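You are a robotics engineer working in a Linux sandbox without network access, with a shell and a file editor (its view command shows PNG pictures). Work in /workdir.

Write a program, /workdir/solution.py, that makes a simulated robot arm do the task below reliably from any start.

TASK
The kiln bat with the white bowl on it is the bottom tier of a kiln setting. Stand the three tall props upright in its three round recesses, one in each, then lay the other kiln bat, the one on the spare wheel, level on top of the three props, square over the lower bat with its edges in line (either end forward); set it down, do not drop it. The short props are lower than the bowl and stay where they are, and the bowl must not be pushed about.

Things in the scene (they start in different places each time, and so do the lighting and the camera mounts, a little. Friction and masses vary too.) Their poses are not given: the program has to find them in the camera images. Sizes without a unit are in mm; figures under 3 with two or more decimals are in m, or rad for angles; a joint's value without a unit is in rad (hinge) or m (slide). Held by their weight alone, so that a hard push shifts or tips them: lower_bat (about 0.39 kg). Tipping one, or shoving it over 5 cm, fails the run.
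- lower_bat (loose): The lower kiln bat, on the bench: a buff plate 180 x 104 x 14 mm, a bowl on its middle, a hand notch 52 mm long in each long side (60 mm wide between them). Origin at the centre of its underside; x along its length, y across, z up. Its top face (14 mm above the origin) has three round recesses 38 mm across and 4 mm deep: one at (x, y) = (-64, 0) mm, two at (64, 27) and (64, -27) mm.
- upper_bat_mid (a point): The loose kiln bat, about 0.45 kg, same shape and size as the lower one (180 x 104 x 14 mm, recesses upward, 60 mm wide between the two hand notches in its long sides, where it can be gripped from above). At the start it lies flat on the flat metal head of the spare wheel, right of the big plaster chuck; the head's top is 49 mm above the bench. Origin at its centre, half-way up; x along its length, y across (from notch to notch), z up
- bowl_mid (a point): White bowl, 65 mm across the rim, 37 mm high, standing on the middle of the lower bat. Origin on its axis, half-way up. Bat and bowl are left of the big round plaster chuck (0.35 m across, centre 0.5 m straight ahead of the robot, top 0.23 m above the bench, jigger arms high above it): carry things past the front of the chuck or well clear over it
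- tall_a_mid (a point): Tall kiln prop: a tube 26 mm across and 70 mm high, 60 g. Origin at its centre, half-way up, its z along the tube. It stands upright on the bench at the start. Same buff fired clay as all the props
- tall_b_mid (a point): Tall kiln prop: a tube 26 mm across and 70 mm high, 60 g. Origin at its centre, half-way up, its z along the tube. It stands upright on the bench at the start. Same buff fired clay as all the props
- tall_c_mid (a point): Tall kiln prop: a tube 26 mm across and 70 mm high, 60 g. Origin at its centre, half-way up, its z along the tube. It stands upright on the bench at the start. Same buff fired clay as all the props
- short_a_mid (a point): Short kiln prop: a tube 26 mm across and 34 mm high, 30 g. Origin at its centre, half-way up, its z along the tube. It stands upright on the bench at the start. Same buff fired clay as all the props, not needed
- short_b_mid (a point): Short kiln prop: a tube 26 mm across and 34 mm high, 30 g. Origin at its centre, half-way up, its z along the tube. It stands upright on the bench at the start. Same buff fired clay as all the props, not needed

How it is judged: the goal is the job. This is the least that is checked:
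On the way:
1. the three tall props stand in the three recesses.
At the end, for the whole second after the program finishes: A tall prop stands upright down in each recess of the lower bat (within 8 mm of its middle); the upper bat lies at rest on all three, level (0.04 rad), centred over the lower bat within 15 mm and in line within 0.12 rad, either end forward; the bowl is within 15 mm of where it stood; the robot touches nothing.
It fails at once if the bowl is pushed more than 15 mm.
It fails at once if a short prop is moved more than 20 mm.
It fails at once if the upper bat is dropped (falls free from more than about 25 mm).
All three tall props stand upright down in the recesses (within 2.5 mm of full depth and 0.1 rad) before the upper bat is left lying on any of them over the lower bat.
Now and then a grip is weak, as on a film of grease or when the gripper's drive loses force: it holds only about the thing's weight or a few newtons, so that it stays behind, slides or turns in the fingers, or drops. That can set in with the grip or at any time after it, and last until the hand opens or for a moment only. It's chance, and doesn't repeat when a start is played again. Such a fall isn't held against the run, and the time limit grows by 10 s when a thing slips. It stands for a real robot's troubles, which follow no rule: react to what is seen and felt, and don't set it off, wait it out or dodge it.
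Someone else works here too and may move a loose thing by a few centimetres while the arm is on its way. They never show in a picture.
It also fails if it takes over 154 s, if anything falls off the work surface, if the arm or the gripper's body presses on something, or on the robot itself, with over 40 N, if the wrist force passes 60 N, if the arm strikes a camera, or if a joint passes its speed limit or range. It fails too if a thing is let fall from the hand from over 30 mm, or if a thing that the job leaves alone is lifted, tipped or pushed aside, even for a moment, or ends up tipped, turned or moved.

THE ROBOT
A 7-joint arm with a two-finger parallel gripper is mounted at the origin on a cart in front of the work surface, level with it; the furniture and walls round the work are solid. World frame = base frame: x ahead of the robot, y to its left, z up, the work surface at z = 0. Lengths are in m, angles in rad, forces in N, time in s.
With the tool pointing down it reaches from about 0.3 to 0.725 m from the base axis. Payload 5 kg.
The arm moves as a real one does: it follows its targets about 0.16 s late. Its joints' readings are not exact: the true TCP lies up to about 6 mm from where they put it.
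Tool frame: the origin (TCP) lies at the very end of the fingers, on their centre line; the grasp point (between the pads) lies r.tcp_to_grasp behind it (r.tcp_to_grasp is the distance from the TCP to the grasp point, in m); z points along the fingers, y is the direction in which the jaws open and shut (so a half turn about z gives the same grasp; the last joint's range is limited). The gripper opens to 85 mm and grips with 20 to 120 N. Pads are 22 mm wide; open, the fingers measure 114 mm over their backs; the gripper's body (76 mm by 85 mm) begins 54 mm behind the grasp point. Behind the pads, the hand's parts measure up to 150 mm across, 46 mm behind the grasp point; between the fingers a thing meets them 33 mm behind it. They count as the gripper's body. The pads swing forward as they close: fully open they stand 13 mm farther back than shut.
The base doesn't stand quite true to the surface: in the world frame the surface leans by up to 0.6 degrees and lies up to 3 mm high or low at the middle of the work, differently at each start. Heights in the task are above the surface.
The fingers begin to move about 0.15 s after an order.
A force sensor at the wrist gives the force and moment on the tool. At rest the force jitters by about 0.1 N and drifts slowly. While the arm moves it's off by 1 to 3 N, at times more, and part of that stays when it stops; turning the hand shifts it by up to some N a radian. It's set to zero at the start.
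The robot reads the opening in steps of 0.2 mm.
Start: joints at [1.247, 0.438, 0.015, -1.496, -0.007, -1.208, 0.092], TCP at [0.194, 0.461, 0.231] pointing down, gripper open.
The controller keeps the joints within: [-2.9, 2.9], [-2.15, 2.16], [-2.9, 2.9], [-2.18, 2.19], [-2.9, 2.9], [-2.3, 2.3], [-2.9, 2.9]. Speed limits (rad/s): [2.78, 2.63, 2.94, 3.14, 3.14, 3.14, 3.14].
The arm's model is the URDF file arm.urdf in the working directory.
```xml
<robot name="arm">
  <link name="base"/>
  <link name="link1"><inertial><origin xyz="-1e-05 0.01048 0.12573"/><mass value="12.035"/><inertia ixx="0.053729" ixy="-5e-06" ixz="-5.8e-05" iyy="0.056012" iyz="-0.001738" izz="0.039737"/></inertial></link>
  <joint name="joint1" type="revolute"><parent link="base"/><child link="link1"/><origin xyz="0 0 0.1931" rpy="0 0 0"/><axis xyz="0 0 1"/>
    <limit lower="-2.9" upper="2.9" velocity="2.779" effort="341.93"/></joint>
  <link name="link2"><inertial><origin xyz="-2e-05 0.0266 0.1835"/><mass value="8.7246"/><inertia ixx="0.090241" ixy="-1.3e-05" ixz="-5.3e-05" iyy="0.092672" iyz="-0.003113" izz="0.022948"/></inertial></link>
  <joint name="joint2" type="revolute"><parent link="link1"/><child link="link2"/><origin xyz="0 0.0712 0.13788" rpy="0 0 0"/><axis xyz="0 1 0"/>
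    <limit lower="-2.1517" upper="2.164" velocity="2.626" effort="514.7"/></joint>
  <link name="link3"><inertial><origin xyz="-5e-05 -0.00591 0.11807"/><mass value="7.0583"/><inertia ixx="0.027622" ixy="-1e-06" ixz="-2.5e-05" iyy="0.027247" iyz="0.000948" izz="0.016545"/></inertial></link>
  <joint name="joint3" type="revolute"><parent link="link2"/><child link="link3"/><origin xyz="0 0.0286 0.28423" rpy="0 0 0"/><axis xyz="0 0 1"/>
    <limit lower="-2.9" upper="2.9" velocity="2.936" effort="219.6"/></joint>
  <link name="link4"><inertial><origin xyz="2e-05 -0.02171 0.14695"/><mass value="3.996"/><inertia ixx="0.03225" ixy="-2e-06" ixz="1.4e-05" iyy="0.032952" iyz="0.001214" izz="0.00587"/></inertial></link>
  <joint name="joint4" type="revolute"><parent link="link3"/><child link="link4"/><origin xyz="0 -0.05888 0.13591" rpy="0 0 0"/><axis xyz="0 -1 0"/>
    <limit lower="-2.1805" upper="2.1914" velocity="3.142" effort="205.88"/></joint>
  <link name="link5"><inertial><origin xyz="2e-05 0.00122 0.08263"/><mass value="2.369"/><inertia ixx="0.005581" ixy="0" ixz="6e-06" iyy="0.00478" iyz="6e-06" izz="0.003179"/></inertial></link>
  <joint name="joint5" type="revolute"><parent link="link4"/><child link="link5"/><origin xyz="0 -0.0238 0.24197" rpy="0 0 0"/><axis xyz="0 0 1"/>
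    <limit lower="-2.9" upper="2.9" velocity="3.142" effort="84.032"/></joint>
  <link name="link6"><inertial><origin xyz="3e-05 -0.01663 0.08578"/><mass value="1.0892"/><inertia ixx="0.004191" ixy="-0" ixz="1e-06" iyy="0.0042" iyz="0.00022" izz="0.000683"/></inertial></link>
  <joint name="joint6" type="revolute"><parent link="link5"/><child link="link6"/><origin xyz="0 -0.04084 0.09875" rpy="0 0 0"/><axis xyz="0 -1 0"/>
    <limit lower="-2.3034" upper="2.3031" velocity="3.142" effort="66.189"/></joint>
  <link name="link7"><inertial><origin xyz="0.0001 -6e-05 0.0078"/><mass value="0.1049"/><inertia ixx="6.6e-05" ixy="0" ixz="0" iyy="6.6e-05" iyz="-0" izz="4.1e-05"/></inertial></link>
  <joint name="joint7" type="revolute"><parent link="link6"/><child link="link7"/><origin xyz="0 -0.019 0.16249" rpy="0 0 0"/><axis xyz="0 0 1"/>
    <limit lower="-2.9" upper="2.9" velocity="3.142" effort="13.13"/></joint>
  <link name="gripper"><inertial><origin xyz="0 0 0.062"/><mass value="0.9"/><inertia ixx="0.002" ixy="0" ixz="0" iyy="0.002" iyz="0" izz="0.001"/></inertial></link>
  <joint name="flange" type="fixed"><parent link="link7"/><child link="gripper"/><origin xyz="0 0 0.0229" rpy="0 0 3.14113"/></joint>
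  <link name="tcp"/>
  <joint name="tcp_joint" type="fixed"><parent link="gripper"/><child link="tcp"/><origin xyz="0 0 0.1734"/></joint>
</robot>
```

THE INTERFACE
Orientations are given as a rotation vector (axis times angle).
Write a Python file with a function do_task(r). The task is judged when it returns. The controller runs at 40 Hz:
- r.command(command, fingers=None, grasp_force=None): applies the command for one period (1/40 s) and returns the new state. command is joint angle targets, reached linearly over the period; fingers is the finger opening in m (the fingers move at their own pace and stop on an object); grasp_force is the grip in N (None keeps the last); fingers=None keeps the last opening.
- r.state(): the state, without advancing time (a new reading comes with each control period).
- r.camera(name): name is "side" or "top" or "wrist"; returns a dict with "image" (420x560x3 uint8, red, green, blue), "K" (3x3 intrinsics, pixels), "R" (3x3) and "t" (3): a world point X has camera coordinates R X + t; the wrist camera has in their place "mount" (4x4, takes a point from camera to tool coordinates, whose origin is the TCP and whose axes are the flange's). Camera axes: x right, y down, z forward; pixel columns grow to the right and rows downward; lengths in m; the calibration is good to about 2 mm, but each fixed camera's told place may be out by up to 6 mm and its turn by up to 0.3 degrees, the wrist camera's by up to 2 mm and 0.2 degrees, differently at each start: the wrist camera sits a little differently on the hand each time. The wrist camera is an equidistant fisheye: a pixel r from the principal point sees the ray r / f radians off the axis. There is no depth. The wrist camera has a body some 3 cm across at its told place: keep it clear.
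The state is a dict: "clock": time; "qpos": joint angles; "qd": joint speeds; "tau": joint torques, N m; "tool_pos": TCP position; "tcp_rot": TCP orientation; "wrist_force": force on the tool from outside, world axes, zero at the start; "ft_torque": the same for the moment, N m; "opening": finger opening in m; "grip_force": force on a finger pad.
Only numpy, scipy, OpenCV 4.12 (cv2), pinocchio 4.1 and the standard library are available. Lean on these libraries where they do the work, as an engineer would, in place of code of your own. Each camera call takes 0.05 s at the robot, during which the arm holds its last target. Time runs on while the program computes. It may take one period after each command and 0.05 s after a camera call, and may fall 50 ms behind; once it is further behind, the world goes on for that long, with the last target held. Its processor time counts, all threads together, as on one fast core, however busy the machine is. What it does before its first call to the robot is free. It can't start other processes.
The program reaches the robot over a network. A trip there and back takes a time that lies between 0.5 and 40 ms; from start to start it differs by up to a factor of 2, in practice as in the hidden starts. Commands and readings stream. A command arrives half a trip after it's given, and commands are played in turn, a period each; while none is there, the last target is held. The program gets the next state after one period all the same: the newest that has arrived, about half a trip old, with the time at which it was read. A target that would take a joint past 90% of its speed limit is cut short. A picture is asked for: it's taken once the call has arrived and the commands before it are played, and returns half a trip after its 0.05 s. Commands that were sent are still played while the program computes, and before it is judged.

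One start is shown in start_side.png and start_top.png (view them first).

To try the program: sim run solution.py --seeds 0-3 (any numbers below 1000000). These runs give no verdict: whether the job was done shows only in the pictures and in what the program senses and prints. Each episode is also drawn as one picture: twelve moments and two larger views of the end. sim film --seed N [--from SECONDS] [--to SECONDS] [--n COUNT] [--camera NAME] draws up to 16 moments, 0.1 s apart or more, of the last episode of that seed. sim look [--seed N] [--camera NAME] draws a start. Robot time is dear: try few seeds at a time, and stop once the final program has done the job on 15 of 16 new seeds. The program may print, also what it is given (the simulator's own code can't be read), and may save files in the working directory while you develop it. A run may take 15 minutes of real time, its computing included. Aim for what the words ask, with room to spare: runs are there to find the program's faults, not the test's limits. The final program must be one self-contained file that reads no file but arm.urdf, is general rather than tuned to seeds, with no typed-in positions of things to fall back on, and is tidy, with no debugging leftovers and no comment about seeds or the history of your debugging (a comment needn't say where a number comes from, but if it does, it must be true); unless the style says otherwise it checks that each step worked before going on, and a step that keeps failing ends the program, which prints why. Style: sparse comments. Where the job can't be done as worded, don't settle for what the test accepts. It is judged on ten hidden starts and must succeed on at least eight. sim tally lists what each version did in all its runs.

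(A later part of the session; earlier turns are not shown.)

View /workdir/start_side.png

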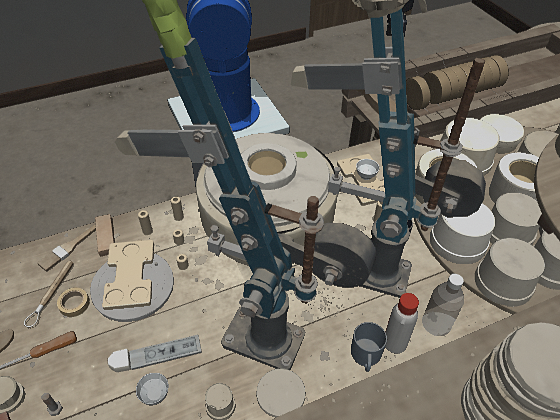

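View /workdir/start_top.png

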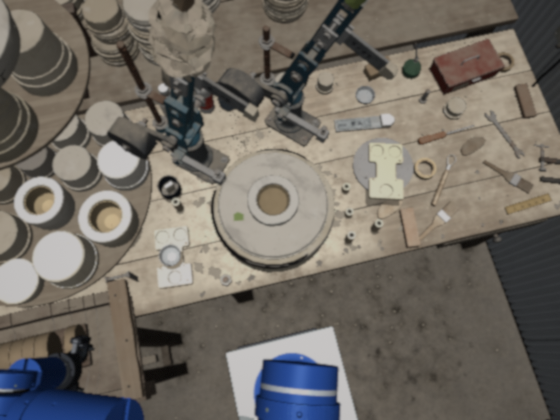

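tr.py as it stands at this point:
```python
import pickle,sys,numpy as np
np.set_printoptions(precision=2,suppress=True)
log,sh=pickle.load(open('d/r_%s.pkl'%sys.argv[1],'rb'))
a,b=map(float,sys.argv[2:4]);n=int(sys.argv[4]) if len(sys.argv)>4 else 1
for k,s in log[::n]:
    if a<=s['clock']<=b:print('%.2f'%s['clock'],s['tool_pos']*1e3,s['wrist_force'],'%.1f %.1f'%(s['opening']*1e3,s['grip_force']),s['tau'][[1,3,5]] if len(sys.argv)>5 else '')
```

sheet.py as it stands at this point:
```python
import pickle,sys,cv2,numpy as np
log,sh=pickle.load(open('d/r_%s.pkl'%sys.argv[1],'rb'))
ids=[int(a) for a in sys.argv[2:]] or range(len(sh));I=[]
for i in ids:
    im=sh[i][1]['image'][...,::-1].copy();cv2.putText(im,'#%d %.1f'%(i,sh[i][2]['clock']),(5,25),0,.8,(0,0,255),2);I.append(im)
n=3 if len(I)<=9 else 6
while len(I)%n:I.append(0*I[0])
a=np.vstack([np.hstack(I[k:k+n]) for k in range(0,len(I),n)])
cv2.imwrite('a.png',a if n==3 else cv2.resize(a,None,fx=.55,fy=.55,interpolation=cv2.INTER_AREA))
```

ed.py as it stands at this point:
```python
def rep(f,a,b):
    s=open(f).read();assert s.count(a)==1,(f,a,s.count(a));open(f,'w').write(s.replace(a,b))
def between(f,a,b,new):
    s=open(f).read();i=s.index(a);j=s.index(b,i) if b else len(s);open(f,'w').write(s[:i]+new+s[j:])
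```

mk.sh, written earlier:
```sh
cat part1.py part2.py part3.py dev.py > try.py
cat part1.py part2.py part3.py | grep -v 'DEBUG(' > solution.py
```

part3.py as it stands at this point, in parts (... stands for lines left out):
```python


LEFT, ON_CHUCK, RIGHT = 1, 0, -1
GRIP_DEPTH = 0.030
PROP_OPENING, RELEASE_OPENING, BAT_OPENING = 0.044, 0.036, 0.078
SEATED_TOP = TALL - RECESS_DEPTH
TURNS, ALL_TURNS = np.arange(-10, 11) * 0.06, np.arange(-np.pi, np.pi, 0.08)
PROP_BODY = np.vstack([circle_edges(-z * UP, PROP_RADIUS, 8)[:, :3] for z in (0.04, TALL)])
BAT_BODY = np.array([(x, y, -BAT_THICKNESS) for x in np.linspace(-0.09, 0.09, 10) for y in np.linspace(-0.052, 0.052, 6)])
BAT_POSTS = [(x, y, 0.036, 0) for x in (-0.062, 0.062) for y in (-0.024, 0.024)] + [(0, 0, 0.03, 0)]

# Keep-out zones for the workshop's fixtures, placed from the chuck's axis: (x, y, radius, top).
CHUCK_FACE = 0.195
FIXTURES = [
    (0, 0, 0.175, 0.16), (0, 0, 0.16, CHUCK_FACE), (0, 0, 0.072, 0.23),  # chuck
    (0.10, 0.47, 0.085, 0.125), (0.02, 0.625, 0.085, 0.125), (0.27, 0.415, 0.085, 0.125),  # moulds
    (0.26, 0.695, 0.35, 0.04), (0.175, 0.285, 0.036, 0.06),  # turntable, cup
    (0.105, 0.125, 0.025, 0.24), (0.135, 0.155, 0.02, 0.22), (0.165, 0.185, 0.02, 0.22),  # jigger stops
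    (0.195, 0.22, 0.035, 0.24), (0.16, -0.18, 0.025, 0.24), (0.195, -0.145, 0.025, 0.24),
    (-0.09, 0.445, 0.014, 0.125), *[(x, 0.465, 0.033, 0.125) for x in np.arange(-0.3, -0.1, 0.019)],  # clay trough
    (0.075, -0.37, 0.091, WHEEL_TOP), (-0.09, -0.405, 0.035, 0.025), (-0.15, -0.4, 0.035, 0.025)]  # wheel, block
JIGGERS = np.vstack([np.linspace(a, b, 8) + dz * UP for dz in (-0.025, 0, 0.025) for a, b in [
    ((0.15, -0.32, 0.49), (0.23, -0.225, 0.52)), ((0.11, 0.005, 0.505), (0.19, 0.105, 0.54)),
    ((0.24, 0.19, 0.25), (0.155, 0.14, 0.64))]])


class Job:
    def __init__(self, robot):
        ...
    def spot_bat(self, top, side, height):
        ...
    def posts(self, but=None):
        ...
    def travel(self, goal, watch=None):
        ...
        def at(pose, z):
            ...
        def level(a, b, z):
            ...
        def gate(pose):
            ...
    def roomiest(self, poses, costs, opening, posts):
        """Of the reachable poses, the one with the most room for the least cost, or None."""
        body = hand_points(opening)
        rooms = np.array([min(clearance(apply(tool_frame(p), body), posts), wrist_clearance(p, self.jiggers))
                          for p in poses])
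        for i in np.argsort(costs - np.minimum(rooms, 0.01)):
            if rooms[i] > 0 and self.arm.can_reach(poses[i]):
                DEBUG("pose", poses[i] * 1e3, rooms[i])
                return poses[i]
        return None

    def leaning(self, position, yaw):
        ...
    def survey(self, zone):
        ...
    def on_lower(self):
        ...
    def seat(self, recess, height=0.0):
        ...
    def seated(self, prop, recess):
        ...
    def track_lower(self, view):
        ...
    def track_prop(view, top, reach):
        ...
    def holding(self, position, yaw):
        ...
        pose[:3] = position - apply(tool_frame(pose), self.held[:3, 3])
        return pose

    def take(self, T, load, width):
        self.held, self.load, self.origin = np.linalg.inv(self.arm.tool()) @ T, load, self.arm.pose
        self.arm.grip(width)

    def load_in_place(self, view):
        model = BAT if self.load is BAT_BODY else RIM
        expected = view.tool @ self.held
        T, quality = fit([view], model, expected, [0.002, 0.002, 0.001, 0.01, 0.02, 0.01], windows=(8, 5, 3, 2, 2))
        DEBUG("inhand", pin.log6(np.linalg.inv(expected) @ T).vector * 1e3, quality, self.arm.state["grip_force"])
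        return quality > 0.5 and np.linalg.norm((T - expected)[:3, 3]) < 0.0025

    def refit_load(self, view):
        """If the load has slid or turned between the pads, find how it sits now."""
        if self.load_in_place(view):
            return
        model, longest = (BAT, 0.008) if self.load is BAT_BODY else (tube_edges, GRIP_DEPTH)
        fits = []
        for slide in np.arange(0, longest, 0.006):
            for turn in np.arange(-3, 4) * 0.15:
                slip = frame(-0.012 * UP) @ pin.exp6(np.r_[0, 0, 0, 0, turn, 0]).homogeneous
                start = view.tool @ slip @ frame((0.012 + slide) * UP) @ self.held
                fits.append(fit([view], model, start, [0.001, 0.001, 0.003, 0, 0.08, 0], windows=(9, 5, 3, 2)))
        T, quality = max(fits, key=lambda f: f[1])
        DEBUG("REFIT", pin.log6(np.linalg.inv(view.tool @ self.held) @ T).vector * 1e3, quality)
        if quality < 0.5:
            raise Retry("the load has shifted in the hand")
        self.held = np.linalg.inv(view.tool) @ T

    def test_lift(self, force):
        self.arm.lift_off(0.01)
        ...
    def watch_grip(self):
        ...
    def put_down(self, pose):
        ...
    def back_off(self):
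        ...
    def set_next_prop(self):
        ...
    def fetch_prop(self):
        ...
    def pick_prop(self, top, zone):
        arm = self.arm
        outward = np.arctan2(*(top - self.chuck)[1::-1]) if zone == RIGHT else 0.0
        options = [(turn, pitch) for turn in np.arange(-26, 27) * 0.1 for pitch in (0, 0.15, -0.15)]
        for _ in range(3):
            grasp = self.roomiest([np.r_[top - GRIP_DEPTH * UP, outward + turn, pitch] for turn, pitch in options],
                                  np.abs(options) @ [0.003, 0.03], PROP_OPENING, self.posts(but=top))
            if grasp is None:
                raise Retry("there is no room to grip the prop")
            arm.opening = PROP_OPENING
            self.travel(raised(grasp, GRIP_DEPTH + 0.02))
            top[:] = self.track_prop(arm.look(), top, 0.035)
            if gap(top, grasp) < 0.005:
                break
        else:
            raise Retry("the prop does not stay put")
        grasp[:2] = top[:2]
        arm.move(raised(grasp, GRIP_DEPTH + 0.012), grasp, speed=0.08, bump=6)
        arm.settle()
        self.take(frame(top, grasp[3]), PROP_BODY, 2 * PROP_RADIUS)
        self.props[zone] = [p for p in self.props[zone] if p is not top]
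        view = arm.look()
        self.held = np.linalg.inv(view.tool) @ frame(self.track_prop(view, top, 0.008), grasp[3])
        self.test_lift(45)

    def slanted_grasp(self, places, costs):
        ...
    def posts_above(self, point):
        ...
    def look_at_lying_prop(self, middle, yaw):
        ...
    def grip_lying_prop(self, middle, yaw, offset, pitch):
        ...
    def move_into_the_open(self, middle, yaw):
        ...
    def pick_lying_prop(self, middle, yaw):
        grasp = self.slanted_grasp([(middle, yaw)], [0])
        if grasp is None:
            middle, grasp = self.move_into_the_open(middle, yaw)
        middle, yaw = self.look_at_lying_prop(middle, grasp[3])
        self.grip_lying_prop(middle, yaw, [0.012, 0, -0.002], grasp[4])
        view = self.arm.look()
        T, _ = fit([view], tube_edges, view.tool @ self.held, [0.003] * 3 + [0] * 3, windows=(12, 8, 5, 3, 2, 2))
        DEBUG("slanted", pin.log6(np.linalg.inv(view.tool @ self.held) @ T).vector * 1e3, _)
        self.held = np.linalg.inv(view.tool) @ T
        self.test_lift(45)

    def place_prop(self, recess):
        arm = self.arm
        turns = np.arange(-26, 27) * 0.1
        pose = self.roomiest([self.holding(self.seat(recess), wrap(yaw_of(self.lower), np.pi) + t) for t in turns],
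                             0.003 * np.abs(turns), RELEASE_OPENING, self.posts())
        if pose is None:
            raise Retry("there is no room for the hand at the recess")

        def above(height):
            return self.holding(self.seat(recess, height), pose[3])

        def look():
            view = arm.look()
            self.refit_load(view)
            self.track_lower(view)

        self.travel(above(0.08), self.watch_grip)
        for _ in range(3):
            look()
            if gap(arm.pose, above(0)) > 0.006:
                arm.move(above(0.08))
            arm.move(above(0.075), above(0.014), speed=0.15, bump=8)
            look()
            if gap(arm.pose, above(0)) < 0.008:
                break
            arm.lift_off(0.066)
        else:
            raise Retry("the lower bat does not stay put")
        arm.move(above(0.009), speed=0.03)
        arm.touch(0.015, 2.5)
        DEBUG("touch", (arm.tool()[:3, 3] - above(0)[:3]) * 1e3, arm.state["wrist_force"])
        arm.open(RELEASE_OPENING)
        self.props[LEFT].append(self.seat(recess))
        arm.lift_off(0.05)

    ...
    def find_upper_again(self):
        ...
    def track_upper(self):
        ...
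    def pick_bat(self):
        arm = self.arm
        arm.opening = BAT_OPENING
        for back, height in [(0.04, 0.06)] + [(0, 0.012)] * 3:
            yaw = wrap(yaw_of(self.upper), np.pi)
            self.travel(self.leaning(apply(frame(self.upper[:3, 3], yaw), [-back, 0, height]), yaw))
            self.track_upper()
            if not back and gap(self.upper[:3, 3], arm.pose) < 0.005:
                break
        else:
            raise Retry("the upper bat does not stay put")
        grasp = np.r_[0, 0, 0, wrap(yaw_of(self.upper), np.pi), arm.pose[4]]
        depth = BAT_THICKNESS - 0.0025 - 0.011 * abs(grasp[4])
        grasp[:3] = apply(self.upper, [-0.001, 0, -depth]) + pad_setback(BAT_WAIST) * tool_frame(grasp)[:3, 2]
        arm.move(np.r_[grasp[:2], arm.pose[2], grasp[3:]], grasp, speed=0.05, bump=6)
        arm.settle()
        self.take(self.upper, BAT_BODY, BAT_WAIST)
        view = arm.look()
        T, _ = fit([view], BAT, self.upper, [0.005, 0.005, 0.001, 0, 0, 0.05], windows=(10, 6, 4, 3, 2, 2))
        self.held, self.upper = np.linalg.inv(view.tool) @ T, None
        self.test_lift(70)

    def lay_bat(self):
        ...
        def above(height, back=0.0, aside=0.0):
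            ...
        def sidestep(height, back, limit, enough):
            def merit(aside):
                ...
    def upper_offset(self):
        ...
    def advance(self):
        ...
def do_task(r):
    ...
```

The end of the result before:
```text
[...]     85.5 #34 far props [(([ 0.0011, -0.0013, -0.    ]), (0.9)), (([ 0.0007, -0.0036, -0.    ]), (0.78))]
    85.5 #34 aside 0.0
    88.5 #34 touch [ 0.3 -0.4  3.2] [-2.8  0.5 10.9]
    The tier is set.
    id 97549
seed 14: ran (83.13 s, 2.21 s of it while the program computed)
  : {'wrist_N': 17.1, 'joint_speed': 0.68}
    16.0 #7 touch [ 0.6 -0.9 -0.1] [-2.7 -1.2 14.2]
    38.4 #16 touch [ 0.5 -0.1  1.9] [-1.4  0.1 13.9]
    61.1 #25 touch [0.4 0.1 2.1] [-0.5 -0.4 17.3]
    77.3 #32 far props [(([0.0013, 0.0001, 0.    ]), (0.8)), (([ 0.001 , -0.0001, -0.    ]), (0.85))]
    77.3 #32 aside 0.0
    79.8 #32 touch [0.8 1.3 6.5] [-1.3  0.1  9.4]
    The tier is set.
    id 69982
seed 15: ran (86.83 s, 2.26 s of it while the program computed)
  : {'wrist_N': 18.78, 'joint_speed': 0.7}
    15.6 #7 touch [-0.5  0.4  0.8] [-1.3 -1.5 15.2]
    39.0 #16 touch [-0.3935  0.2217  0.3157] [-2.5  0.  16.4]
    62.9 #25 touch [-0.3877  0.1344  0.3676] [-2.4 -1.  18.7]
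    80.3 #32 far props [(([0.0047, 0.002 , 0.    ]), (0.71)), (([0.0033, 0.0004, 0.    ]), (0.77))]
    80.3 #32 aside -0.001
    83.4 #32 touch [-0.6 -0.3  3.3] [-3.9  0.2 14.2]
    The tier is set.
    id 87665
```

```bash
cd /workdir; grep -B14 'id 69982' o.txt | cut -c1-150; python3 tr.py 69982 78 80.4 6;  grep -B1 tier o.txt | grep offset; grep -A22 '^seed 13:' o.txt | cut -c1-150; echo; grep ' pose ' o.txt | awk '{print $NF}' | sort -n | head -8 | xargs; grep ' prop ' o.txt | awk '{print $NF}' | sort -n | head -5 | xargs;  grep ' inhand ' o.txt | awk '{print $(NF-1)}' | sort -n | head -5 | xargs; python3 - <<'E'
import pickle,glob,numpy as np
for f in glob.glob('d/r_*'):
    log,_=pickle.load(open(f,'rb'))
    t=[s['clock'] for k,s in log if k.get('fingers')==0 and s['grip_force']<12 and (abs(s['opening']-.026)<.001 or abs(s['opening']-.06)<.001)]
    if len(t)>1:print(f,t[0],t[-1],len(t))
E
```

```bash
cd /workdir; cp $(ls -t pics/film_*_14.png | head -1) b.png
```

View /workdir/b.png

```text
    65.0 #27 props 1 [[500, 310, 75], [397, 232, 76], [522, 261, 77]]
    65.0 #27 lower [0.4517 0.2584 0.0079] 0.4415 0.8693
    65.0 #27 on lower [[65.8, 26.1, 13.0, 66.9], [-60.5, -0.0, 13.0, 68.6], [65.0, -27.5, 13.0, 69.5]]
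    68.5 #28 upper [ 0.5484 -0.4253  0.0628] -0.4566 0.9001 0.0
    69.6 #29 upper [ 0.5475 -0.4255  0.0626] -0.4542 0.8102 -0.12
    71.9 #29 grip 0.0595 24.0486
    73.2 #31 inhand [ 0.4 -0.  -1.5 -2.1 12.5 -2.2] 0.7419 76.5529
    77.3 #32 inhand [ 0.4 -0.1 -1.6 -3.3 18.3 -2.1] 0.6387 76.5806
    77.3 #32 far props [(array([0.0013, 0.0001, 0.    ]), np.float64(0.8)), (array([ 0.001 , -0.0001, -0.    ]), np.float64(0.85))]
    77.3 #32 aside 0.0
    79.8 #32 touch [0.8 1.3 6.5] [-1.3  0.1  9.4]
    81.7 #33 upper [0.4521 0.2598 0.0896] 0.4378 0.8955 -0.1204
    81.7 #33 offset [0.0015 0.0017 0.0038]
    The tier is set.
    id 69982
78.00 [447.45 258.73  90.37] [ 0.94  0.35 -3.89] 57.6 76.6 
78.15 [448.44 257.87  85.72] [ 0.23  0.15 -4.23] 57.6 76.6 
78.30 [448.24 256.78  84.34] [-0.42 -0.36 -4.48] 57.6 76.6 
78.45 [449.47 257.33  84.96] [ 0.19 -0.44 -4.25] 57.6 76.6 
78.60 [450.2  258.87  84.44] [-0.3  -0.6  -4.54] 57.6 76.6 
78.75 [450.41 259.01  83.15] [ 0.11 -0.16 -4.37] 57.6 76.6 
78.90 [450.82 259.27  82.54] [ 0.14 -0.4  -4.22] 57.6 76.6 
79.05 [451.21 259.57  82.09] [ 0.02 -0.15 -4.39] 57.6 76.6 
79.20 [451.51 259.81  81.49] [-0.07 -0.36 -3.97] 57.6 76.6 
79.35 [451.78 260.02  80.87] [ 0.15  0.03 -4.07] 57.6 76.6 
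79.50 [452.06 260.24  80.28] [ 0.33 -0.29 -4.49] 57.6 76.6 
79.65 [451.44 259.82  79.19] [-0.11  0.73  9.24] 57.6 77.4 
79.80 [451.52 259.88  79.13] [-1.24  0.12  9.6 ] 57.6 77.8 
79.95 [451.37 259.79  78.99] [-1.6  -0.99 -2.62] 60.0 2.1 
80.10 [451.47 259.85  79.08] [ 0.08 -0.16 -0.28] 77.7 0.0 
80.25 [451.47 259.85  79.08] [-0.16 -0.36 -0.16] 78.0 0.0 
80.40 [449.58 258.42  78.88] [ 0.01 -0.26 -0.18] 78.0 0.0 
    84.6 #33 offset [0.0006 0.0021 0.0029]
    84.2 #34 offset [0.0004 0.003  0.001 ]
    84.5 #33 offset [0.0008 0.0014 0.0025]
    86.1 #33 offset [0.0007 0.0008 0.0019]
    92.7 #35 offset [0.0006 0.0017 0.0029]
    90.5 #35 offset [0.0004 0.0014 0.0034]
    81.7 #33 offset [0.0015 0.0017 0.0038]
    85.4 #33 offset [0.0014 0.0024 0.0001]
seed 13: ran (91.93 s, 2.39 s of it while the program computed)
  peaks (forces smoothed over 0.04 s; joint_speed as a share of its limit): {'wrist_N': 17.31, 'joint_speed': 0.69}; upsets: ['tall_a was moved 32 mm 
  printed:
    0.4 #0 spot [0.461  0.2882 0.014 ] -0.2065 0.6629
    0.7 #0 spot [ 0.568  -0.4156  0.063 ] 0.0541 0.7074
    0.7 #0 offset [0.7119 0.031  0.2607]
    3.7 #2 props 1 [[604, 211, 33]]
    3.8 #2 lower [0.4544 0.2791 0.0123] -0.2179 0.9084
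    3.8 #2 on lower []
    9.0 #4 props -1 [[394, -357, 68], [530, -336, 65], [374, -281, 32], [462, -309, 66]]
    9.0 #4 pose [  394.   -356.8    38.  -1917.1     0. ] 0.027
    10.5 #5 prop [0.2 1.2 0. ] 0.8694
    12.7 #5 grip 0.0253 21.3576
    13.1 #6 prop [-0.3  1.3  0. ] 0.723
    14.1 #7 inhand [ 0.   0.   0.1  0.1 -0.9 -0. ] 0.6801 44.3455
    14.1 #7 pose [523.1 292.8  48.5 282.1   0.3] 0.0116
    18.4 #8 inhand [ 0.7 -0.1  0.3  0.1  7.4 -0. ] 0.6848 44.7021
    18.5 #8 lower [-0.1 -1.7  0. ] 0.8966 0.9067
    19.8 #9 inhand [ 0.2 -0.1  0.2 -0.2  2.8  0. ] 0.738 44.6979
    19.8 #9 lower [-0.1338 -0.1626  0.    ] 0.8845 0.8585
    22.3 #9 touch [-0.1927  0.3486  0.587 ] [ 0.4 -0.3 11.5]
    23.6 #9 offset [0.7021 0.0293 0.2719]
    26.7 #11 props 1 [[603, 212, 33], [524, 292, 80]]

0.0012 0.0018 0.0045 0.0074 0.0092 0.0099 0.0104 0.0107
0.6146 0.6346 0.6372 0.6642 0.6658
0.6387 0.6498 0.6694 0.6703 0.6715
d/r_69982.pkl 52.45 52.825 16
d/r_76015.pkl 70.075 72.5333 46
```

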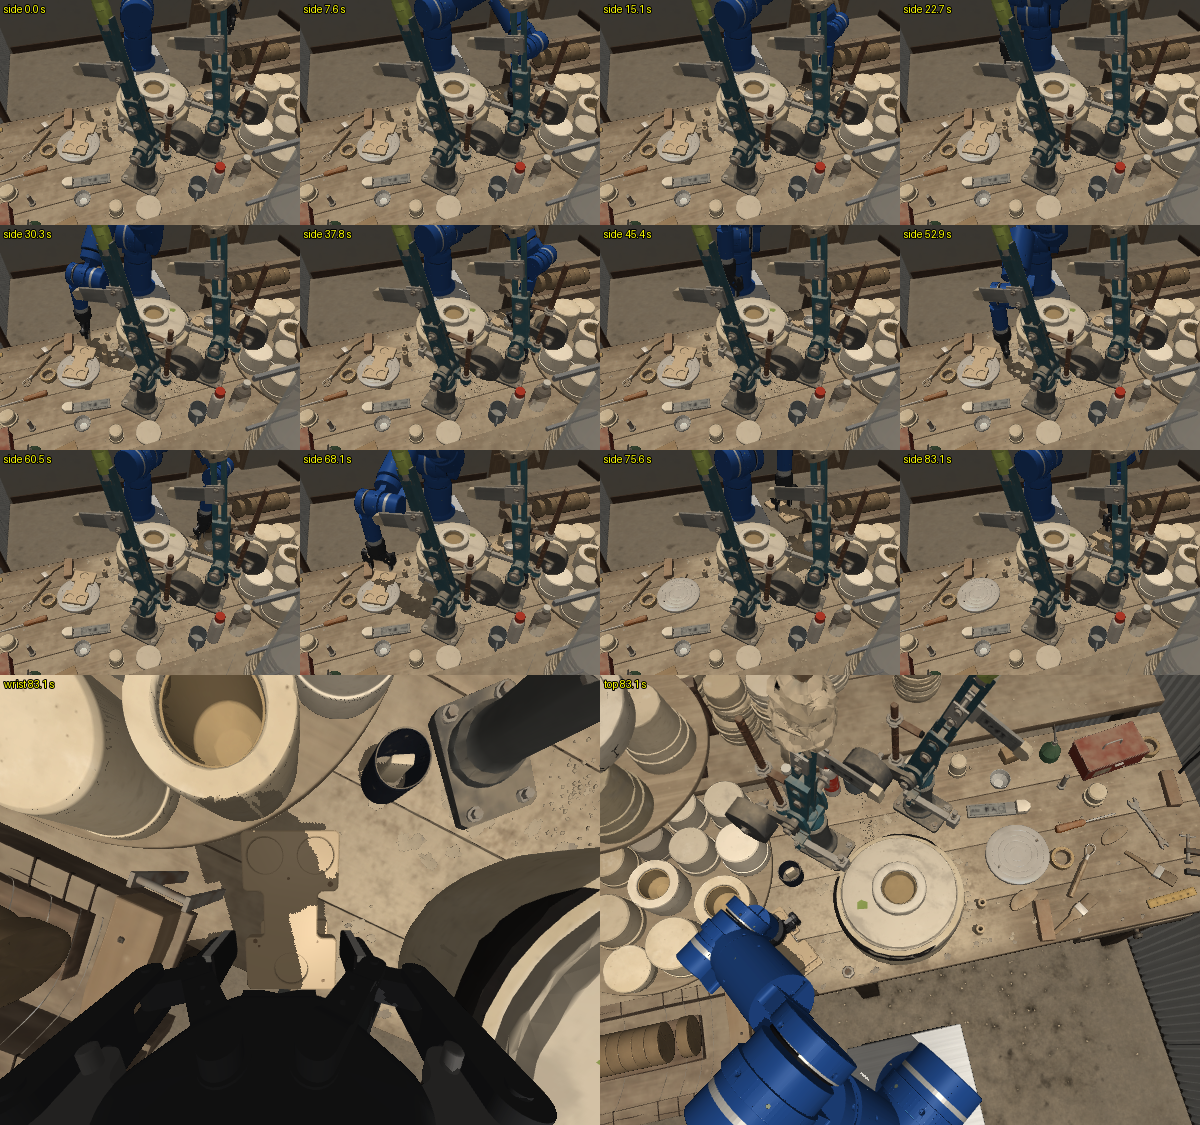

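```bash
cd /workdir; grep ' pose ' o.txt | awk '$NF<0.01'; cat > t6.py <<'E'
import pickle,glob
exec(open('solution.py').read())
for f in sorted(glob.glob('d/r_*')):
    print(find_chuck(View(pickle.load(open(f,'rb'))[1][0][1])).round(4)[:2],end='')
F=np.array(FIXTURES)+[.495,-.063,0,0];J=JIGGERS+[.495,-.063,0]
for yaw in (0,.3,.6,.9,1.2,1.6):
  for pitch in (0,-.15):
    p=np.array([.608,.206,.036,yaw,pitch]);c=[clearance(apply(tool_frame(p),hand_points(.044)),[f]) for f in F];o=np.argsort(c)[:2];print(yaw,pitch,[(F[i].round(3).tolist(),round(float(c[i]),4)) for i in o],wrist_clearance(p,J))
E
python3 t6.py; python3 sheet.py 53046 3 4 5
```

View /workdir/a.png

```text
    3.8 #2 pose [611.7 201.7  36.1 300.    0. ] 0.0045
    10.0 #5 pose [482.3 330.8  46.3 362.3  -0.4] 0.0092
    3.8 #2 pose [ 613.6  202.2   33.3  400.  -150. ] 0.0018
    32.0 #14 pose [ 470.4  209.4   41.6 -473.1   -1.2] 0.0074
    31.9 #13 pose [  530.   -336.     34.2 -1264.3     0. ] 0.0012
    3.8 #2 pose [ 605.6  212.1   36.   400.  -150. ] 0.0099
[ 0.4925 -0.0556][ 0.495  -0.0622][ 0.4917 -0.0685][ 0.497  -0.0656][ 0.5025 -0.0665][ 0.4869 -0.0641][ 0.5048 -0.061 ][ 0.493  -0.0623][ 0.4924 -0.0538][ 0.5042 -0.0667][ 0.4995 -0.0647][ 0.4964 -0.0648][ 0.4965 -0.0594][ 0.4988 -0.0659][ 0.4969 -0.0618][ 0.5006 -0.0614]0 0 [([0.69, 0.157, 0.035, 0.24], -0.0128), ([0.67, 0.222, 0.036, 0.06], 0.0154)] 0.058613447683572156
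0 -0.15 [([0.69, 0.157, 0.035, 0.24], -0.0032), ([0.67, 0.222, 0.036, 0.06], 0.0158)] 0.08337753830608097
0.3 0 [([0.69, 0.157, 0.035, 0.24], 0.0074), ([0.66, 0.122, 0.02, 0.22], 0.0085)] 0.058613447683572156
0.3 -0.15 [([0.69, 0.157, 0.035, 0.24], 0.0091), ([0.66, 0.122, 0.02, 0.22], 0.0153)] 0.06606358126310875
0.6 0 [([0.69, 0.157, 0.035, 0.24], -0.0061), ([0.67, 0.222, 0.036, 0.06], 0.0132)] 0.058613447683572156
0.6 -0.15 [([0.69, 0.157, 0.035, 0.24], 0.0066), ([0.66, 0.122, 0.02, 0.22], 0.0116)] 0.04745938461230595
0.9 0 [([0.69, 0.157, 0.035, 0.24], -0.0078), ([0.67, 0.222, 0.036, 0.06], 0.0041)] 0.058613447683572156
0.9 -0.15 [([0.69, 0.157, 0.035, 0.24], -0.0066), ([0.67, 0.222, 0.036, 0.06], 0.0045)] 0.03235332878718353
1.2 0 [([0.69, 0.157, 0.035, 0.24], -0.0087), ([0.67, 0.222, 0.036, 0.06], -0.0054)] 0.058613447683572156
1.2 -0.15 [([0.67, 0.222, 0.036, 0.06], -0.0051), ([0.69, 0.157, 0.035, 0.24], -0.0039)] 0.018333789471243422
1.6 0 [([0.67, 0.222, 0.036, 0.06], -0.0099), ([0.69, 0.157, 0.035, 0.24], 0.0006)] 0.058613447683572156
1.6 -0.15 [([0.69, 0.157, 0.035, 0.24], -0.0125), ([0.67, 0.222, 0.036, 0.06], -0.0098)] 0.006966126087867744
```

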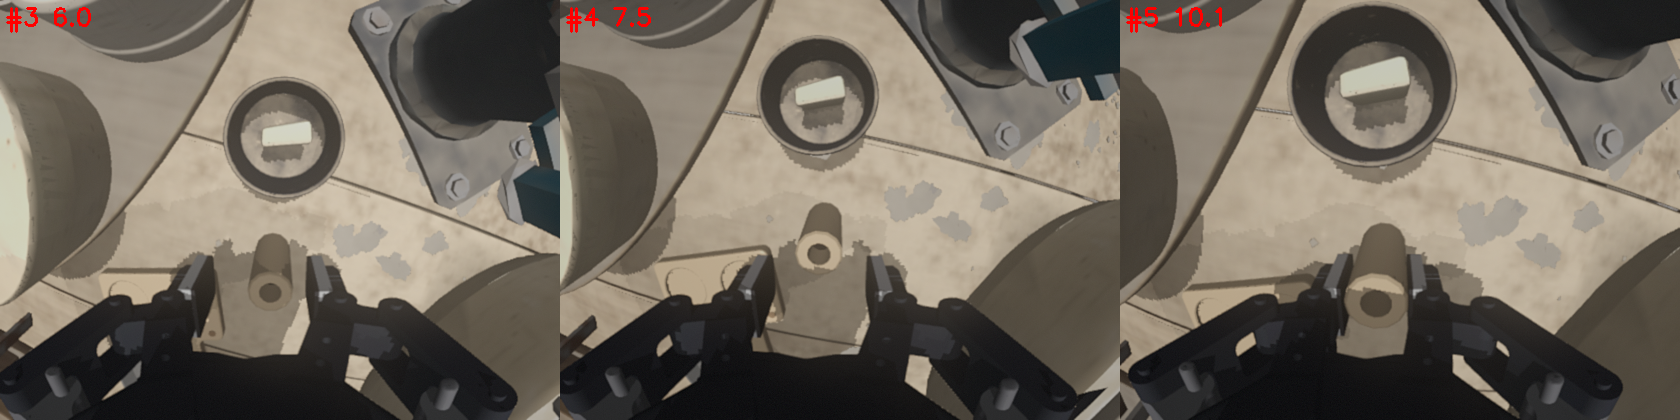

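```bash
cd /workdir; cat > t7.py <<'E'
import pickle,glob
exec(open('solution.py').read())
def V(c,s):
    T=np.eye(4);T[:3,:3]=pin.exp3(s['tcp_rot']);T[:3,3]=s['tool_pos'];return View(c,T)
A=[]
for f in sorted(glob.glob('d/r_*')):
    sh=pickle.load(open(f,'rb'))[1];top=View(sh[0][1]);c=find_chuck(top)
    T,_=find_bat([top],np.array([.45,.27,.014]),.06,TURNS,0);U,_=find_bat([V(*sh[k][1:]) for k in(1,2)],T[:3,3],.03,yaw_of(T)+TURNS)
    A.append(np.r_[c[:2],(c+U[:3,3]-T[:3,3])[:2]])
print(np.mean(A,0),np.std(A,0))
o=pickle.load(open(sorted(glob.glob('d/p1*'))[0],'rb'));sh=pickle.load(open('d/r_53046.pkl','rb'))[1]
rows=[]
for z in(.15,.2):
  row=[]
  for u in (V(*o['w'][2]),V(*sh[4][1:]),V(*sh[2][1:]),View(o['top'])):
    X,Y=np.meshgrid(np.arange(.8,.57,-.0005),np.arange(.25,.03,-.0005),indexing='ij')
    im=cv2.remap(u.image,u.project(np.dstack([X,Y,0*X+z])).astype('f'),None,cv2.INTER_CUBIC)[...,::-1].copy()
    for x in np.arange(.6,.8,.05):
        for y in np.arange(.05,.25,.05):
            p=(int((.25-y)*2e3),int((.8-x)*2e3));cv2.circle(im,p,2,(0,0,255),-1);cv2.putText(im,'%.2f,%.2f'%(x,y),p,0,.4,(0,0,255))
    row.append(im)
  rows.append(np.hstack(row))
cv2.imwrite('a.png',np.vstack(rows))
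E
python3 t7.py
```

View /workdir/a.png

```text
[ 0.49679809 -0.06276292  0.49391984 -0.07075018] [0.00472779 0.0038692  0.00293833 0.0030229 ]
```

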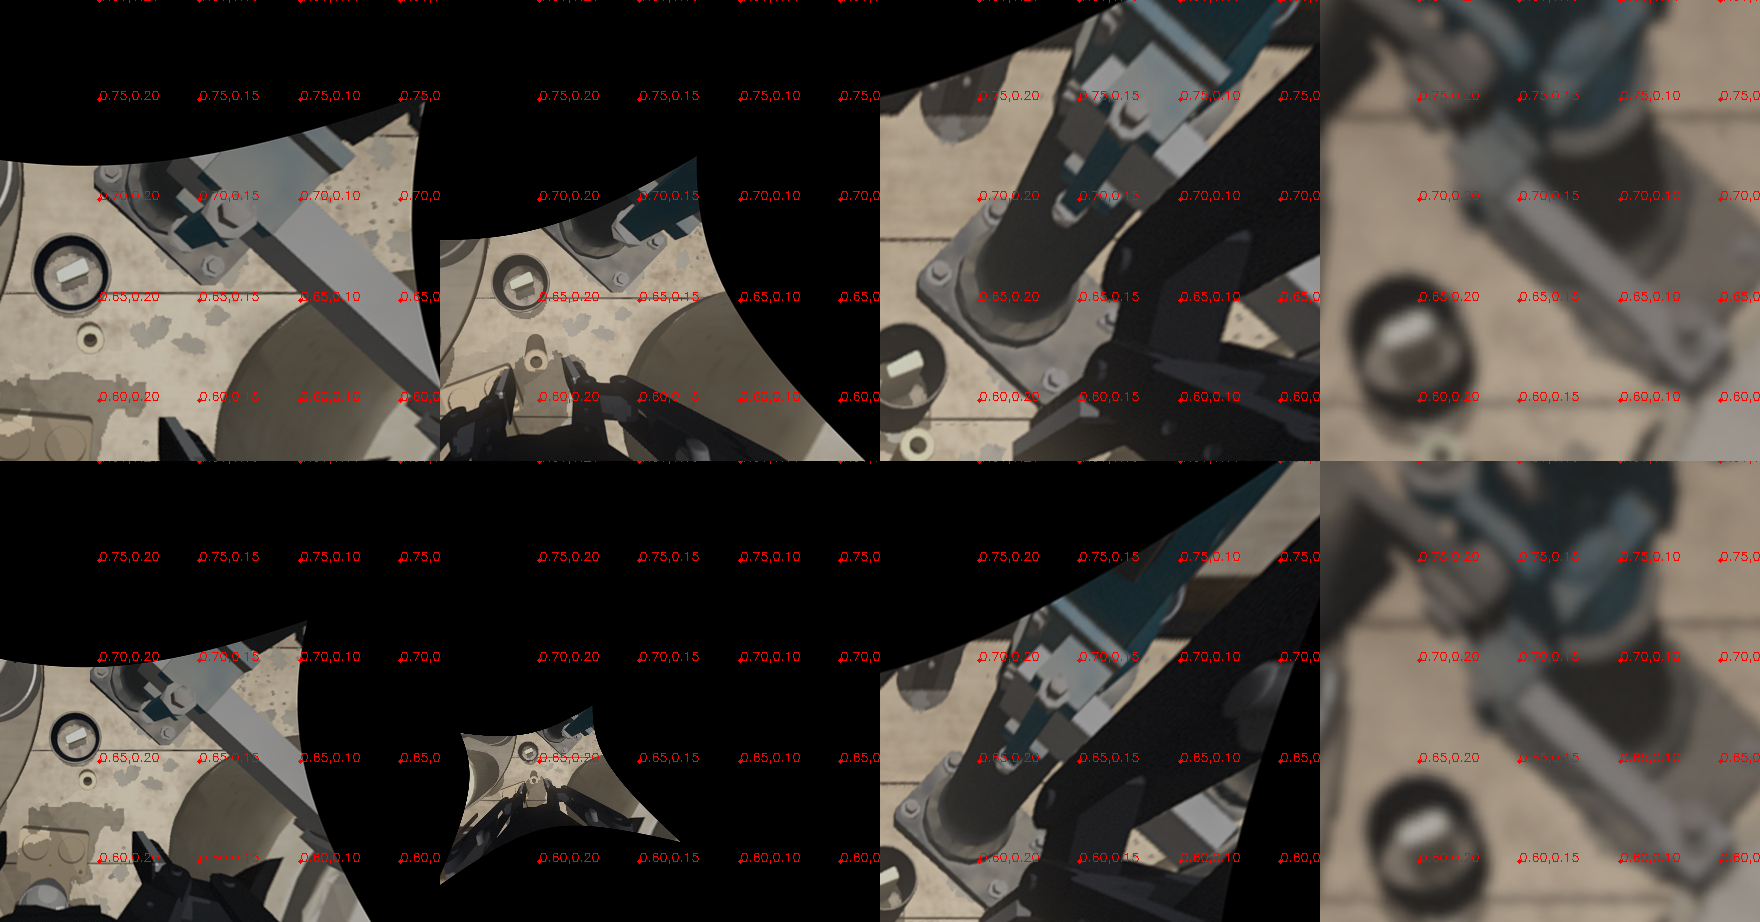

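```bash
cd /workdir; python3 - <<'E'
from ed import *
between('part3.py','    (0.105, 0.125','    (-0.09, 0.445','''    (0.108, 0.128, 0.02, 0.24), (0.198, 0.215, 0.026, 0.24),  # left jigger's stop and its bar
    *[(x, y, 0.015, 0.21) for x, y in np.linspace((0.12, 0.14), (0.18, 0.208), 6)],
    (0.16, -0.18, 0.025, 0.24), (0.195, -0.145, 0.025, 0.24),  # right jigger's stop
''')
between('part3.py','        options = [(turn','            if grasp is None:\n                raise Retry("there is no room to grip','''        options = np.array([(0, 0, up, turn, pitch) for up in (0, 0.012) for turn in HAND_TURNS
                            for pitch in (0, 0.15, -0.15, -0.3)])
        for _ in range(3):
            grasp = self.roomiest(np.r_[top - GRIP_DEPTH * UP, outward, 0] + options,
                                  np.abs(options) @ [0, 0, 0.4, 0.003, 0.03], PROP_OPENING, self.posts(but=top))
''')
rep('part3.py','self.travel(raised(grasp, GRIP_DEPTH + 0.02))','self.travel(np.r_[top + 0.02 * UP, grasp[3:]])')
rep('part3.py','arm.move(raised(grasp, GRIP_DEPTH + 0.012), grasp','arm.move(np.r_[top + 0.012 * UP, grasp[3:]], grasp')
rep('part3.py','''        turns = np.arange(-26, 27) * 0.1
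        pose = self.roomiest([self.holding(self.seat(recess), wrap(yaw_of(self.lower), np.pi) + t) for t in turns],
                             0.003 * np.abs(turns), RELEASE''','''        yaws = wrap(yaw_of(self.lower), np.pi) + HAND_TURNS
        pose = self.roomiest([self.holding(self.seat(recess), yaw) for yaw in yaws],
                             0.003 * np.abs(HAND_TURNS), RELEASE''')
rep('part3.py','PROP_BODY = ','HAND_TURNS = np.arange(-26, 27) * 0.1\nPROP_BODY = ')
rep('part3.py','rooms[i] > 0 and','rooms[i] > -0.002 and')
between('part3.py','    def load_in_place','        model, longest','''    def refit_load(self, view):
        """See how the load sits between the pads, where it may have slid or turned."""
        expected = view.tool @ self.held
        if self.load is BAT_BODY:
            T, quality = fit([view], BAT, expected, [0.001, 0.001, 0.003, 0, 0.03, 0.01], windows=(8, 5, 3, 2, 2))
        else:
            T, quality = fit([view], RIM, expected, [0.002, 0.002, 0, 0, 0, 0], windows=(8, 5, 3, 2, 2))
        DEBUG("inhand", pin.log6(np.linalg.inv(expected) @ T).vector * 1e3, quality, self.arm.state["grip_force"])
        if quality < 0.5 or np.linalg.norm((T - expected)[:3, 3]) > 0.003:
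            T = self.find_slipped_load(view)
        self.held = np.linalg.inv(view.tool) @ T

    def find_slipped_load(self, view):
''')
rep('part3.py','''            raise Retry("the load has shifted in the hand")
        self.held = np.linalg.inv(view.tool) @ T
''','''            raise Retry("the load has shifted in the hand")
        return T
''')
rep('part3.py','test_lift(70)','test_lift(55)')
E
cat > topple.py <<'E'

_place=Job.place_prop
def place_prop(self, recess):
    if getattr(self,'done',0) or self.props[LEFT] and len(self.on_lower())<3 or len(self.on_lower())<3: return _place(self,recess)
    self.done=1; a=self.arm
    k=int(abs(REC.shots[0][1]['t'][0]*1e7))%100000
    x,y,z,yaw={78616:(.385,-.33,0,-1.2),53046:(.385,-.02,.195,1.2),16339:(.57,.25,0,.9),31931:(.43,-.29,0,-.3)}[k]
    p=self.holding(np.array([x,y,z+.07]),yaw); self.travel(raised(p,.05)); p[4]-=.5; a.move(raised(p,.05)); a.move(raised(p,.01)); a.touch(.03,2.5); a.open(.06); a.hold(1)
    raise Retry('TEST toppled')
Job.place_prop=place_prop
E
sh mk.sh; cat try.py topple.py > try2.py; sim run try2.py --seeds 8-11 > o.txt; awk '/^seed|peaks/{print;p=0} /TEST/{p=1} p' o.txt | grep -v 'on lower\|offset' | cut -c1-170
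```

```text
seed 8: ran (112.99 s, 2.6 s of it while the program computed)
  peaks (forces smoothed over 0.04 s; joint_speed as a share of its limit): {'wrist_N': 21.59, 'joint_speed': 0.69}; upsets: ['tall_a was moved 16 mm at 26.5 s']
seed 9: ran (110.61 s, 6.67 s of it while the program computed)
  peaks (forces smoothed over 0.04 s; joint_speed as a share of its limit): {'wrist_N': 14.31, 'joint_speed': 0.71}; upsets: ['tall_a was moved 22 mm at 4.8 s']
    Attempt failed: TEST toppled.
    69.6 #26 props 1 [[507, 303, 74], [526, 252, 74]]
    69.7 #26 lower [0.4541 0.256  0.0076] 0.3542 0.9114
    75.0 #28 props -1 [[396, -358, 31], [547, -309, 29]]
    75.1 #28 lying [ 0.4615 -0.3822  0.0104] 0.5054 1.2533
    75.2 #28 lying [ 0.5031 -0.2303 -0.0003] 0.6017 1.2118
    75.3 #28 lying [ 0.3954 -0.4686  0.0074] 0.6 1.363
    75.3 #28 lying [ 0.4267 -0.4193  0.0073] 0.623 1.2942
    75.4 #28 lying [ 0.5032 -0.2318  0.0021] 0.5508 1.21
    75.5 #28 lying [ 0.5303  0.2477 -0.0014] 0.5012 1.209
    75.7 #28 lying [0.3369 0.4021 0.0082] 0.5645 1.3601
    79.8 #30 props 0 []
    80.1 #30 lying [ 0.5058 -0.2191  0.2068] 0.5443 1.186
    80.1 #30 lying [0.5102 0.0949 0.2129] 0.5279 1.2335
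    Attempt failed: no loose tall prop was found.
    84.0 #32 props 1 [[507, 303, 74], [527, 252, 74]]
    84.1 #32 lower [0.4541 0.256  0.0077] 0.3545 0.9061
    89.4 #34 props -1 [[396, -358, 31], [547, -309, 29]]
    89.5 #34 lying [ 0.4616 -0.3822  0.0102] 0.5272 1.2548
    89.6 #34 lying [ 0.5029 -0.2303  0.0004] 0.6297 1.2122
    89.8 #34 lying [ 0.3971 -0.4662  0.0148] 0.6279 1.3631
    89.8 #34 lying [ 0.4269 -0.4193  0.0077] 0.624 1.2939
    89.8 #34 lying [ 0.5029 -0.2309  0.0016] 0.5919 1.2122
    90.2 #34 lying [0.337  0.402  0.0086] 0.5851 1.3622
    94.3 #36 props 0 []
    94.7 #36 lying [ 0.5058 -0.2189  0.2071] 0.5146 1.1873
    Attempt failed: no loose tall prop was found.
    98.6 #38 props 1 [[507, 303, 74], [526, 252, 74]]
    98.7 #38 lower [0.454  0.256  0.0075] 0.3543 0.9083
    103.9 #40 props -1 [[547, -309, 29], [396, -358, 31]]
    104.1 #40 lying [ 0.4614 -0.3822  0.0105] 0.529 1.2552
    104.1 #40 lying [ 0.5028 -0.2306  0.0008] 0.6263 1.2121
    104.3 #40 lying [ 0.4268 -0.4194  0.0073] 0.6334 1.2947
    104.3 #40 lying [ 0.3971 -0.4661  0.0152] 0.6418 1.3623
    104.7 #40 lying [0.3368 0.4019 0.0083] 0.5838 1.3632
    108.8 #42 props 0 []
    109.0 #42 lying [ 0.3572 -0.0064  0.207 ] 0.5108 1.0716
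    Attempt failed: no loose tall prop was found.
    Giving up: the same step failed four times running.
    id 53046
seed 10: stopped at 174.01 s: out of time (174.01 s, 6.05 s of it while the program computed)
  peaks (forces smoothed over 0.04 s; joint_speed as a share of its limit): {'wrist_N': 25.91, 'joint_speed': 0.66}
    Attempt failed: TEST toppled.
    127.7 #46 props 1 [[507, 203, 78], [522, 259, 76]]
    127.7 #46 lower [0.4546 0.2516 0.012 ] -0.3398 0.8078
    132.9 #48 props -1 [[459, -298, 28], [541, -299, 28]]
    133.2 #48 lying [ 0.3991 -0.4637  0.0147] 0.5688 1.4628
    133.4 #48 lying [0.5875 0.2162 0.0076] 0.7847 1.3166
    133.4 #48 lying [0.3343 0.4016 0.011 ] 0.5085 1.4947
    133.5 #48 lying [0.6488 0.2289 0.0043] 0.5123 0.9385
    133.6 #48 lying [0.5877 0.2167 0.0078] 0.7982 1.3165
    133.7 #48 pose [ 587.7  216.7   -0.2 1193.1 -250. ] 0.0009
    133.8 #48 pose [ 390.   148.7    9.  2000.   800. ] 0.0142
    138.0 #49 lying [0.5918 0.2246 0.0078] 0.5549 1.3892
    Attempt failed: the fallen prop is not where it was seen.
    141.8 #51 props 1 [[507, 204, 80], [521, 259, 77]]
    141.9 #51 lower [0.4547 0.2518 0.0124] -0.3403 0.8029
    147.0 #53 props -1 [[459, -298, 28], [541, -299, 28]]
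    147.4 #53 lying [ 0.3991 -0.4638  0.0139] 0.5714 1.4636
    147.6 #53 lying [0.5863 0.216  0.0103] 0.7883 1.3157
    147.6 #53 lying [0.3348 0.4015 0.0131] 0.5118 1.4952
    147.6 #53 lying [0.6475 0.2291 0.0066] 0.5257 0.9422
    147.8 #53 lying [0.587  0.217  0.0093] 0.776 1.3154
    147.8 #53 pose [ 586.3  216.     2.3 1183.3 -250. ] 0.0021
    147.9 #53 pose [ 390.   148.7    9.4 2000.   800. ] 0.0143
    152.0 #54 lying [0.5932 0.2277 0.0103] 0.5627 1.3764
    152.0 #54 lying [0.5882 0.2148 0.0103] 0.897 1.364
    156.5 #54 grip 0.0253 21.6544
    164.6 #55 lying [0.3939 0.1361 0.0199] 0.6316 1.357
    164.6 #55 lying [0.387  0.1509 0.0199] 0.5676 1.3445
    Attempt failed: the fallen prop is not where it was seen.
    168.0 #57 props 1 [[505, 203, 77], [522, 259, 77]]
    168.1 #57 lower [0.4549 0.2518 0.0121] -0.3397 0.8396
    173.3 #59 props -1 [[541, -299, 28], [459, -298, 28]]
    173.7 #59 lying [ 0.3993 -0.464   0.014 ] 0.5354 1.4632
    173.8 #59 lying [0.3971 0.1344 0.0068] 0.5639 1.3395
    id 16339
seed 11: ran (102.98 s, 4.85 s of it while the program computed)
  peaks (forces smoothed over 0.04 s; joint_speed as a share of its limit): {'wrist_N': 18.02, 'joint_speed': 0.67}
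    Attempt failed: TEST toppled.
    70.0 #25 props 1 [[495, 256, 70], [470, 210, 72]]
    70.1 #25 lower [0.4246 0.2629 0.005 ] -0.4734 0.9013
    75.3 #27 props -1 [[388, -360, 28], [546, -306, 25]]
    75.5 #27 lying [ 0.4237 -0.4173  0.0016] 0.6564 1.3017
    75.5 #27 lying [ 0.3954 -0.4643  0.0069] 0.6096 1.3657
    75.5 #27 lying [ 0.5017 -0.2302  0.002 ] 0.5673 1.2156
    75.7 #27 lying [ 0.4238 -0.4175  0.0008] 0.6723 1.3017
    75.7 #27 lying [ 0.5018 -0.231   0.0031] 0.533 1.2157
    75.9 #27 lying [0.4387 0.2738 0.0165] 0.552 1.0689
    76.0 #27 lying [0.6287 0.2576 0.0015] 0.6374 1.2554
    76.1 #27 lying [0.3    0.2069 0.0014] 0.6268 0.9495
    76.1 #27 lying [0.3431 0.3971 0.0109] 0.507 1.4059
    76.2 #27 lying [0.461  0.2231 0.0054] 0.528 1.3217
    76.2 #27 lying [ 0.63    0.2574 -0.0003] 0.6277 1.2565
    80.1 #29 props 0 []
    80.3 #29 lying [ 0.4252 -0.2194  0.2014] 0.5601 1.3208
    Attempt failed: no loose tall prop was found.
    84.4 #31 props 1 [[495, 256, 70], [470, 209, 71]]
    84.5 #31 lower [0.4246 0.2626 0.0047] -0.4737 0.897
    89.7 #33 props -1 [[546, -306, 25], [388, -360, 28]]
    89.8 #33 lying [ 0.4237 -0.4172  0.0019] 0.6553 1.3014
    89.8 #33 lying [ 0.3954 -0.4641  0.007 ] 0.5946 1.3654
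    89.8 #33 lying [ 0.5026 -0.2284 -0.0018] 0.5786 1.2152
    90.0 #33 lying [ 0.4049 -0.2809  0.0062] 0.7883 1.271
    90.0 #33 lying [ 0.4238 -0.4174  0.0015] 0.6369 1.3015
    90.2 #33 pose [  394.9  -284.1     1.7 -3141.6   800. ] 0.0176
    Attempt failed: there is no room to pick up the fallen prop.
    95.7 #35 props 1 [[470, 210, 72], [495, 256, 70]]
    95.8 #35 lower [0.4248 0.263  0.0053] -0.4735 0.9012
    101.0 #37 props -1 [[388, -360, 28], [546, -306, 25]]
    101.2 #37 lying [ 0.4236 -0.4172  0.0019] 0.6832 1.3007
    101.2 #37 lying [ 0.3955 -0.4642  0.0067] 0.5929 1.3657
    101.2 #37 lying [ 0.5017 -0.2303  0.0021] 0.5789 1.2164
    101.4 #37 lying [ 0.4049 -0.2808  0.0057] 0.7784 1.2704
    101.4 #37 lying [ 0.4237 -0.4173  0.0017] 0.6655 1.3005
    101.5 #37 pose [  394.9  -284.1     2.3 -3141.6   800. ] 0.0176
    Attempt failed: there is no room to pick up the fallen prop.
    Giving up: the same step failed four times running.
    id 31931
seed 8 drawn, picture: /workdir/pics/film_41_8.png
seed 9 drawn, picture: /workdir/pics/film_41_9.png
seed 10 drawn, picture: /workdir/pics/film_41_10.png
seed 11 drawn, picture: /workdir/pics/film_41_11.png
```

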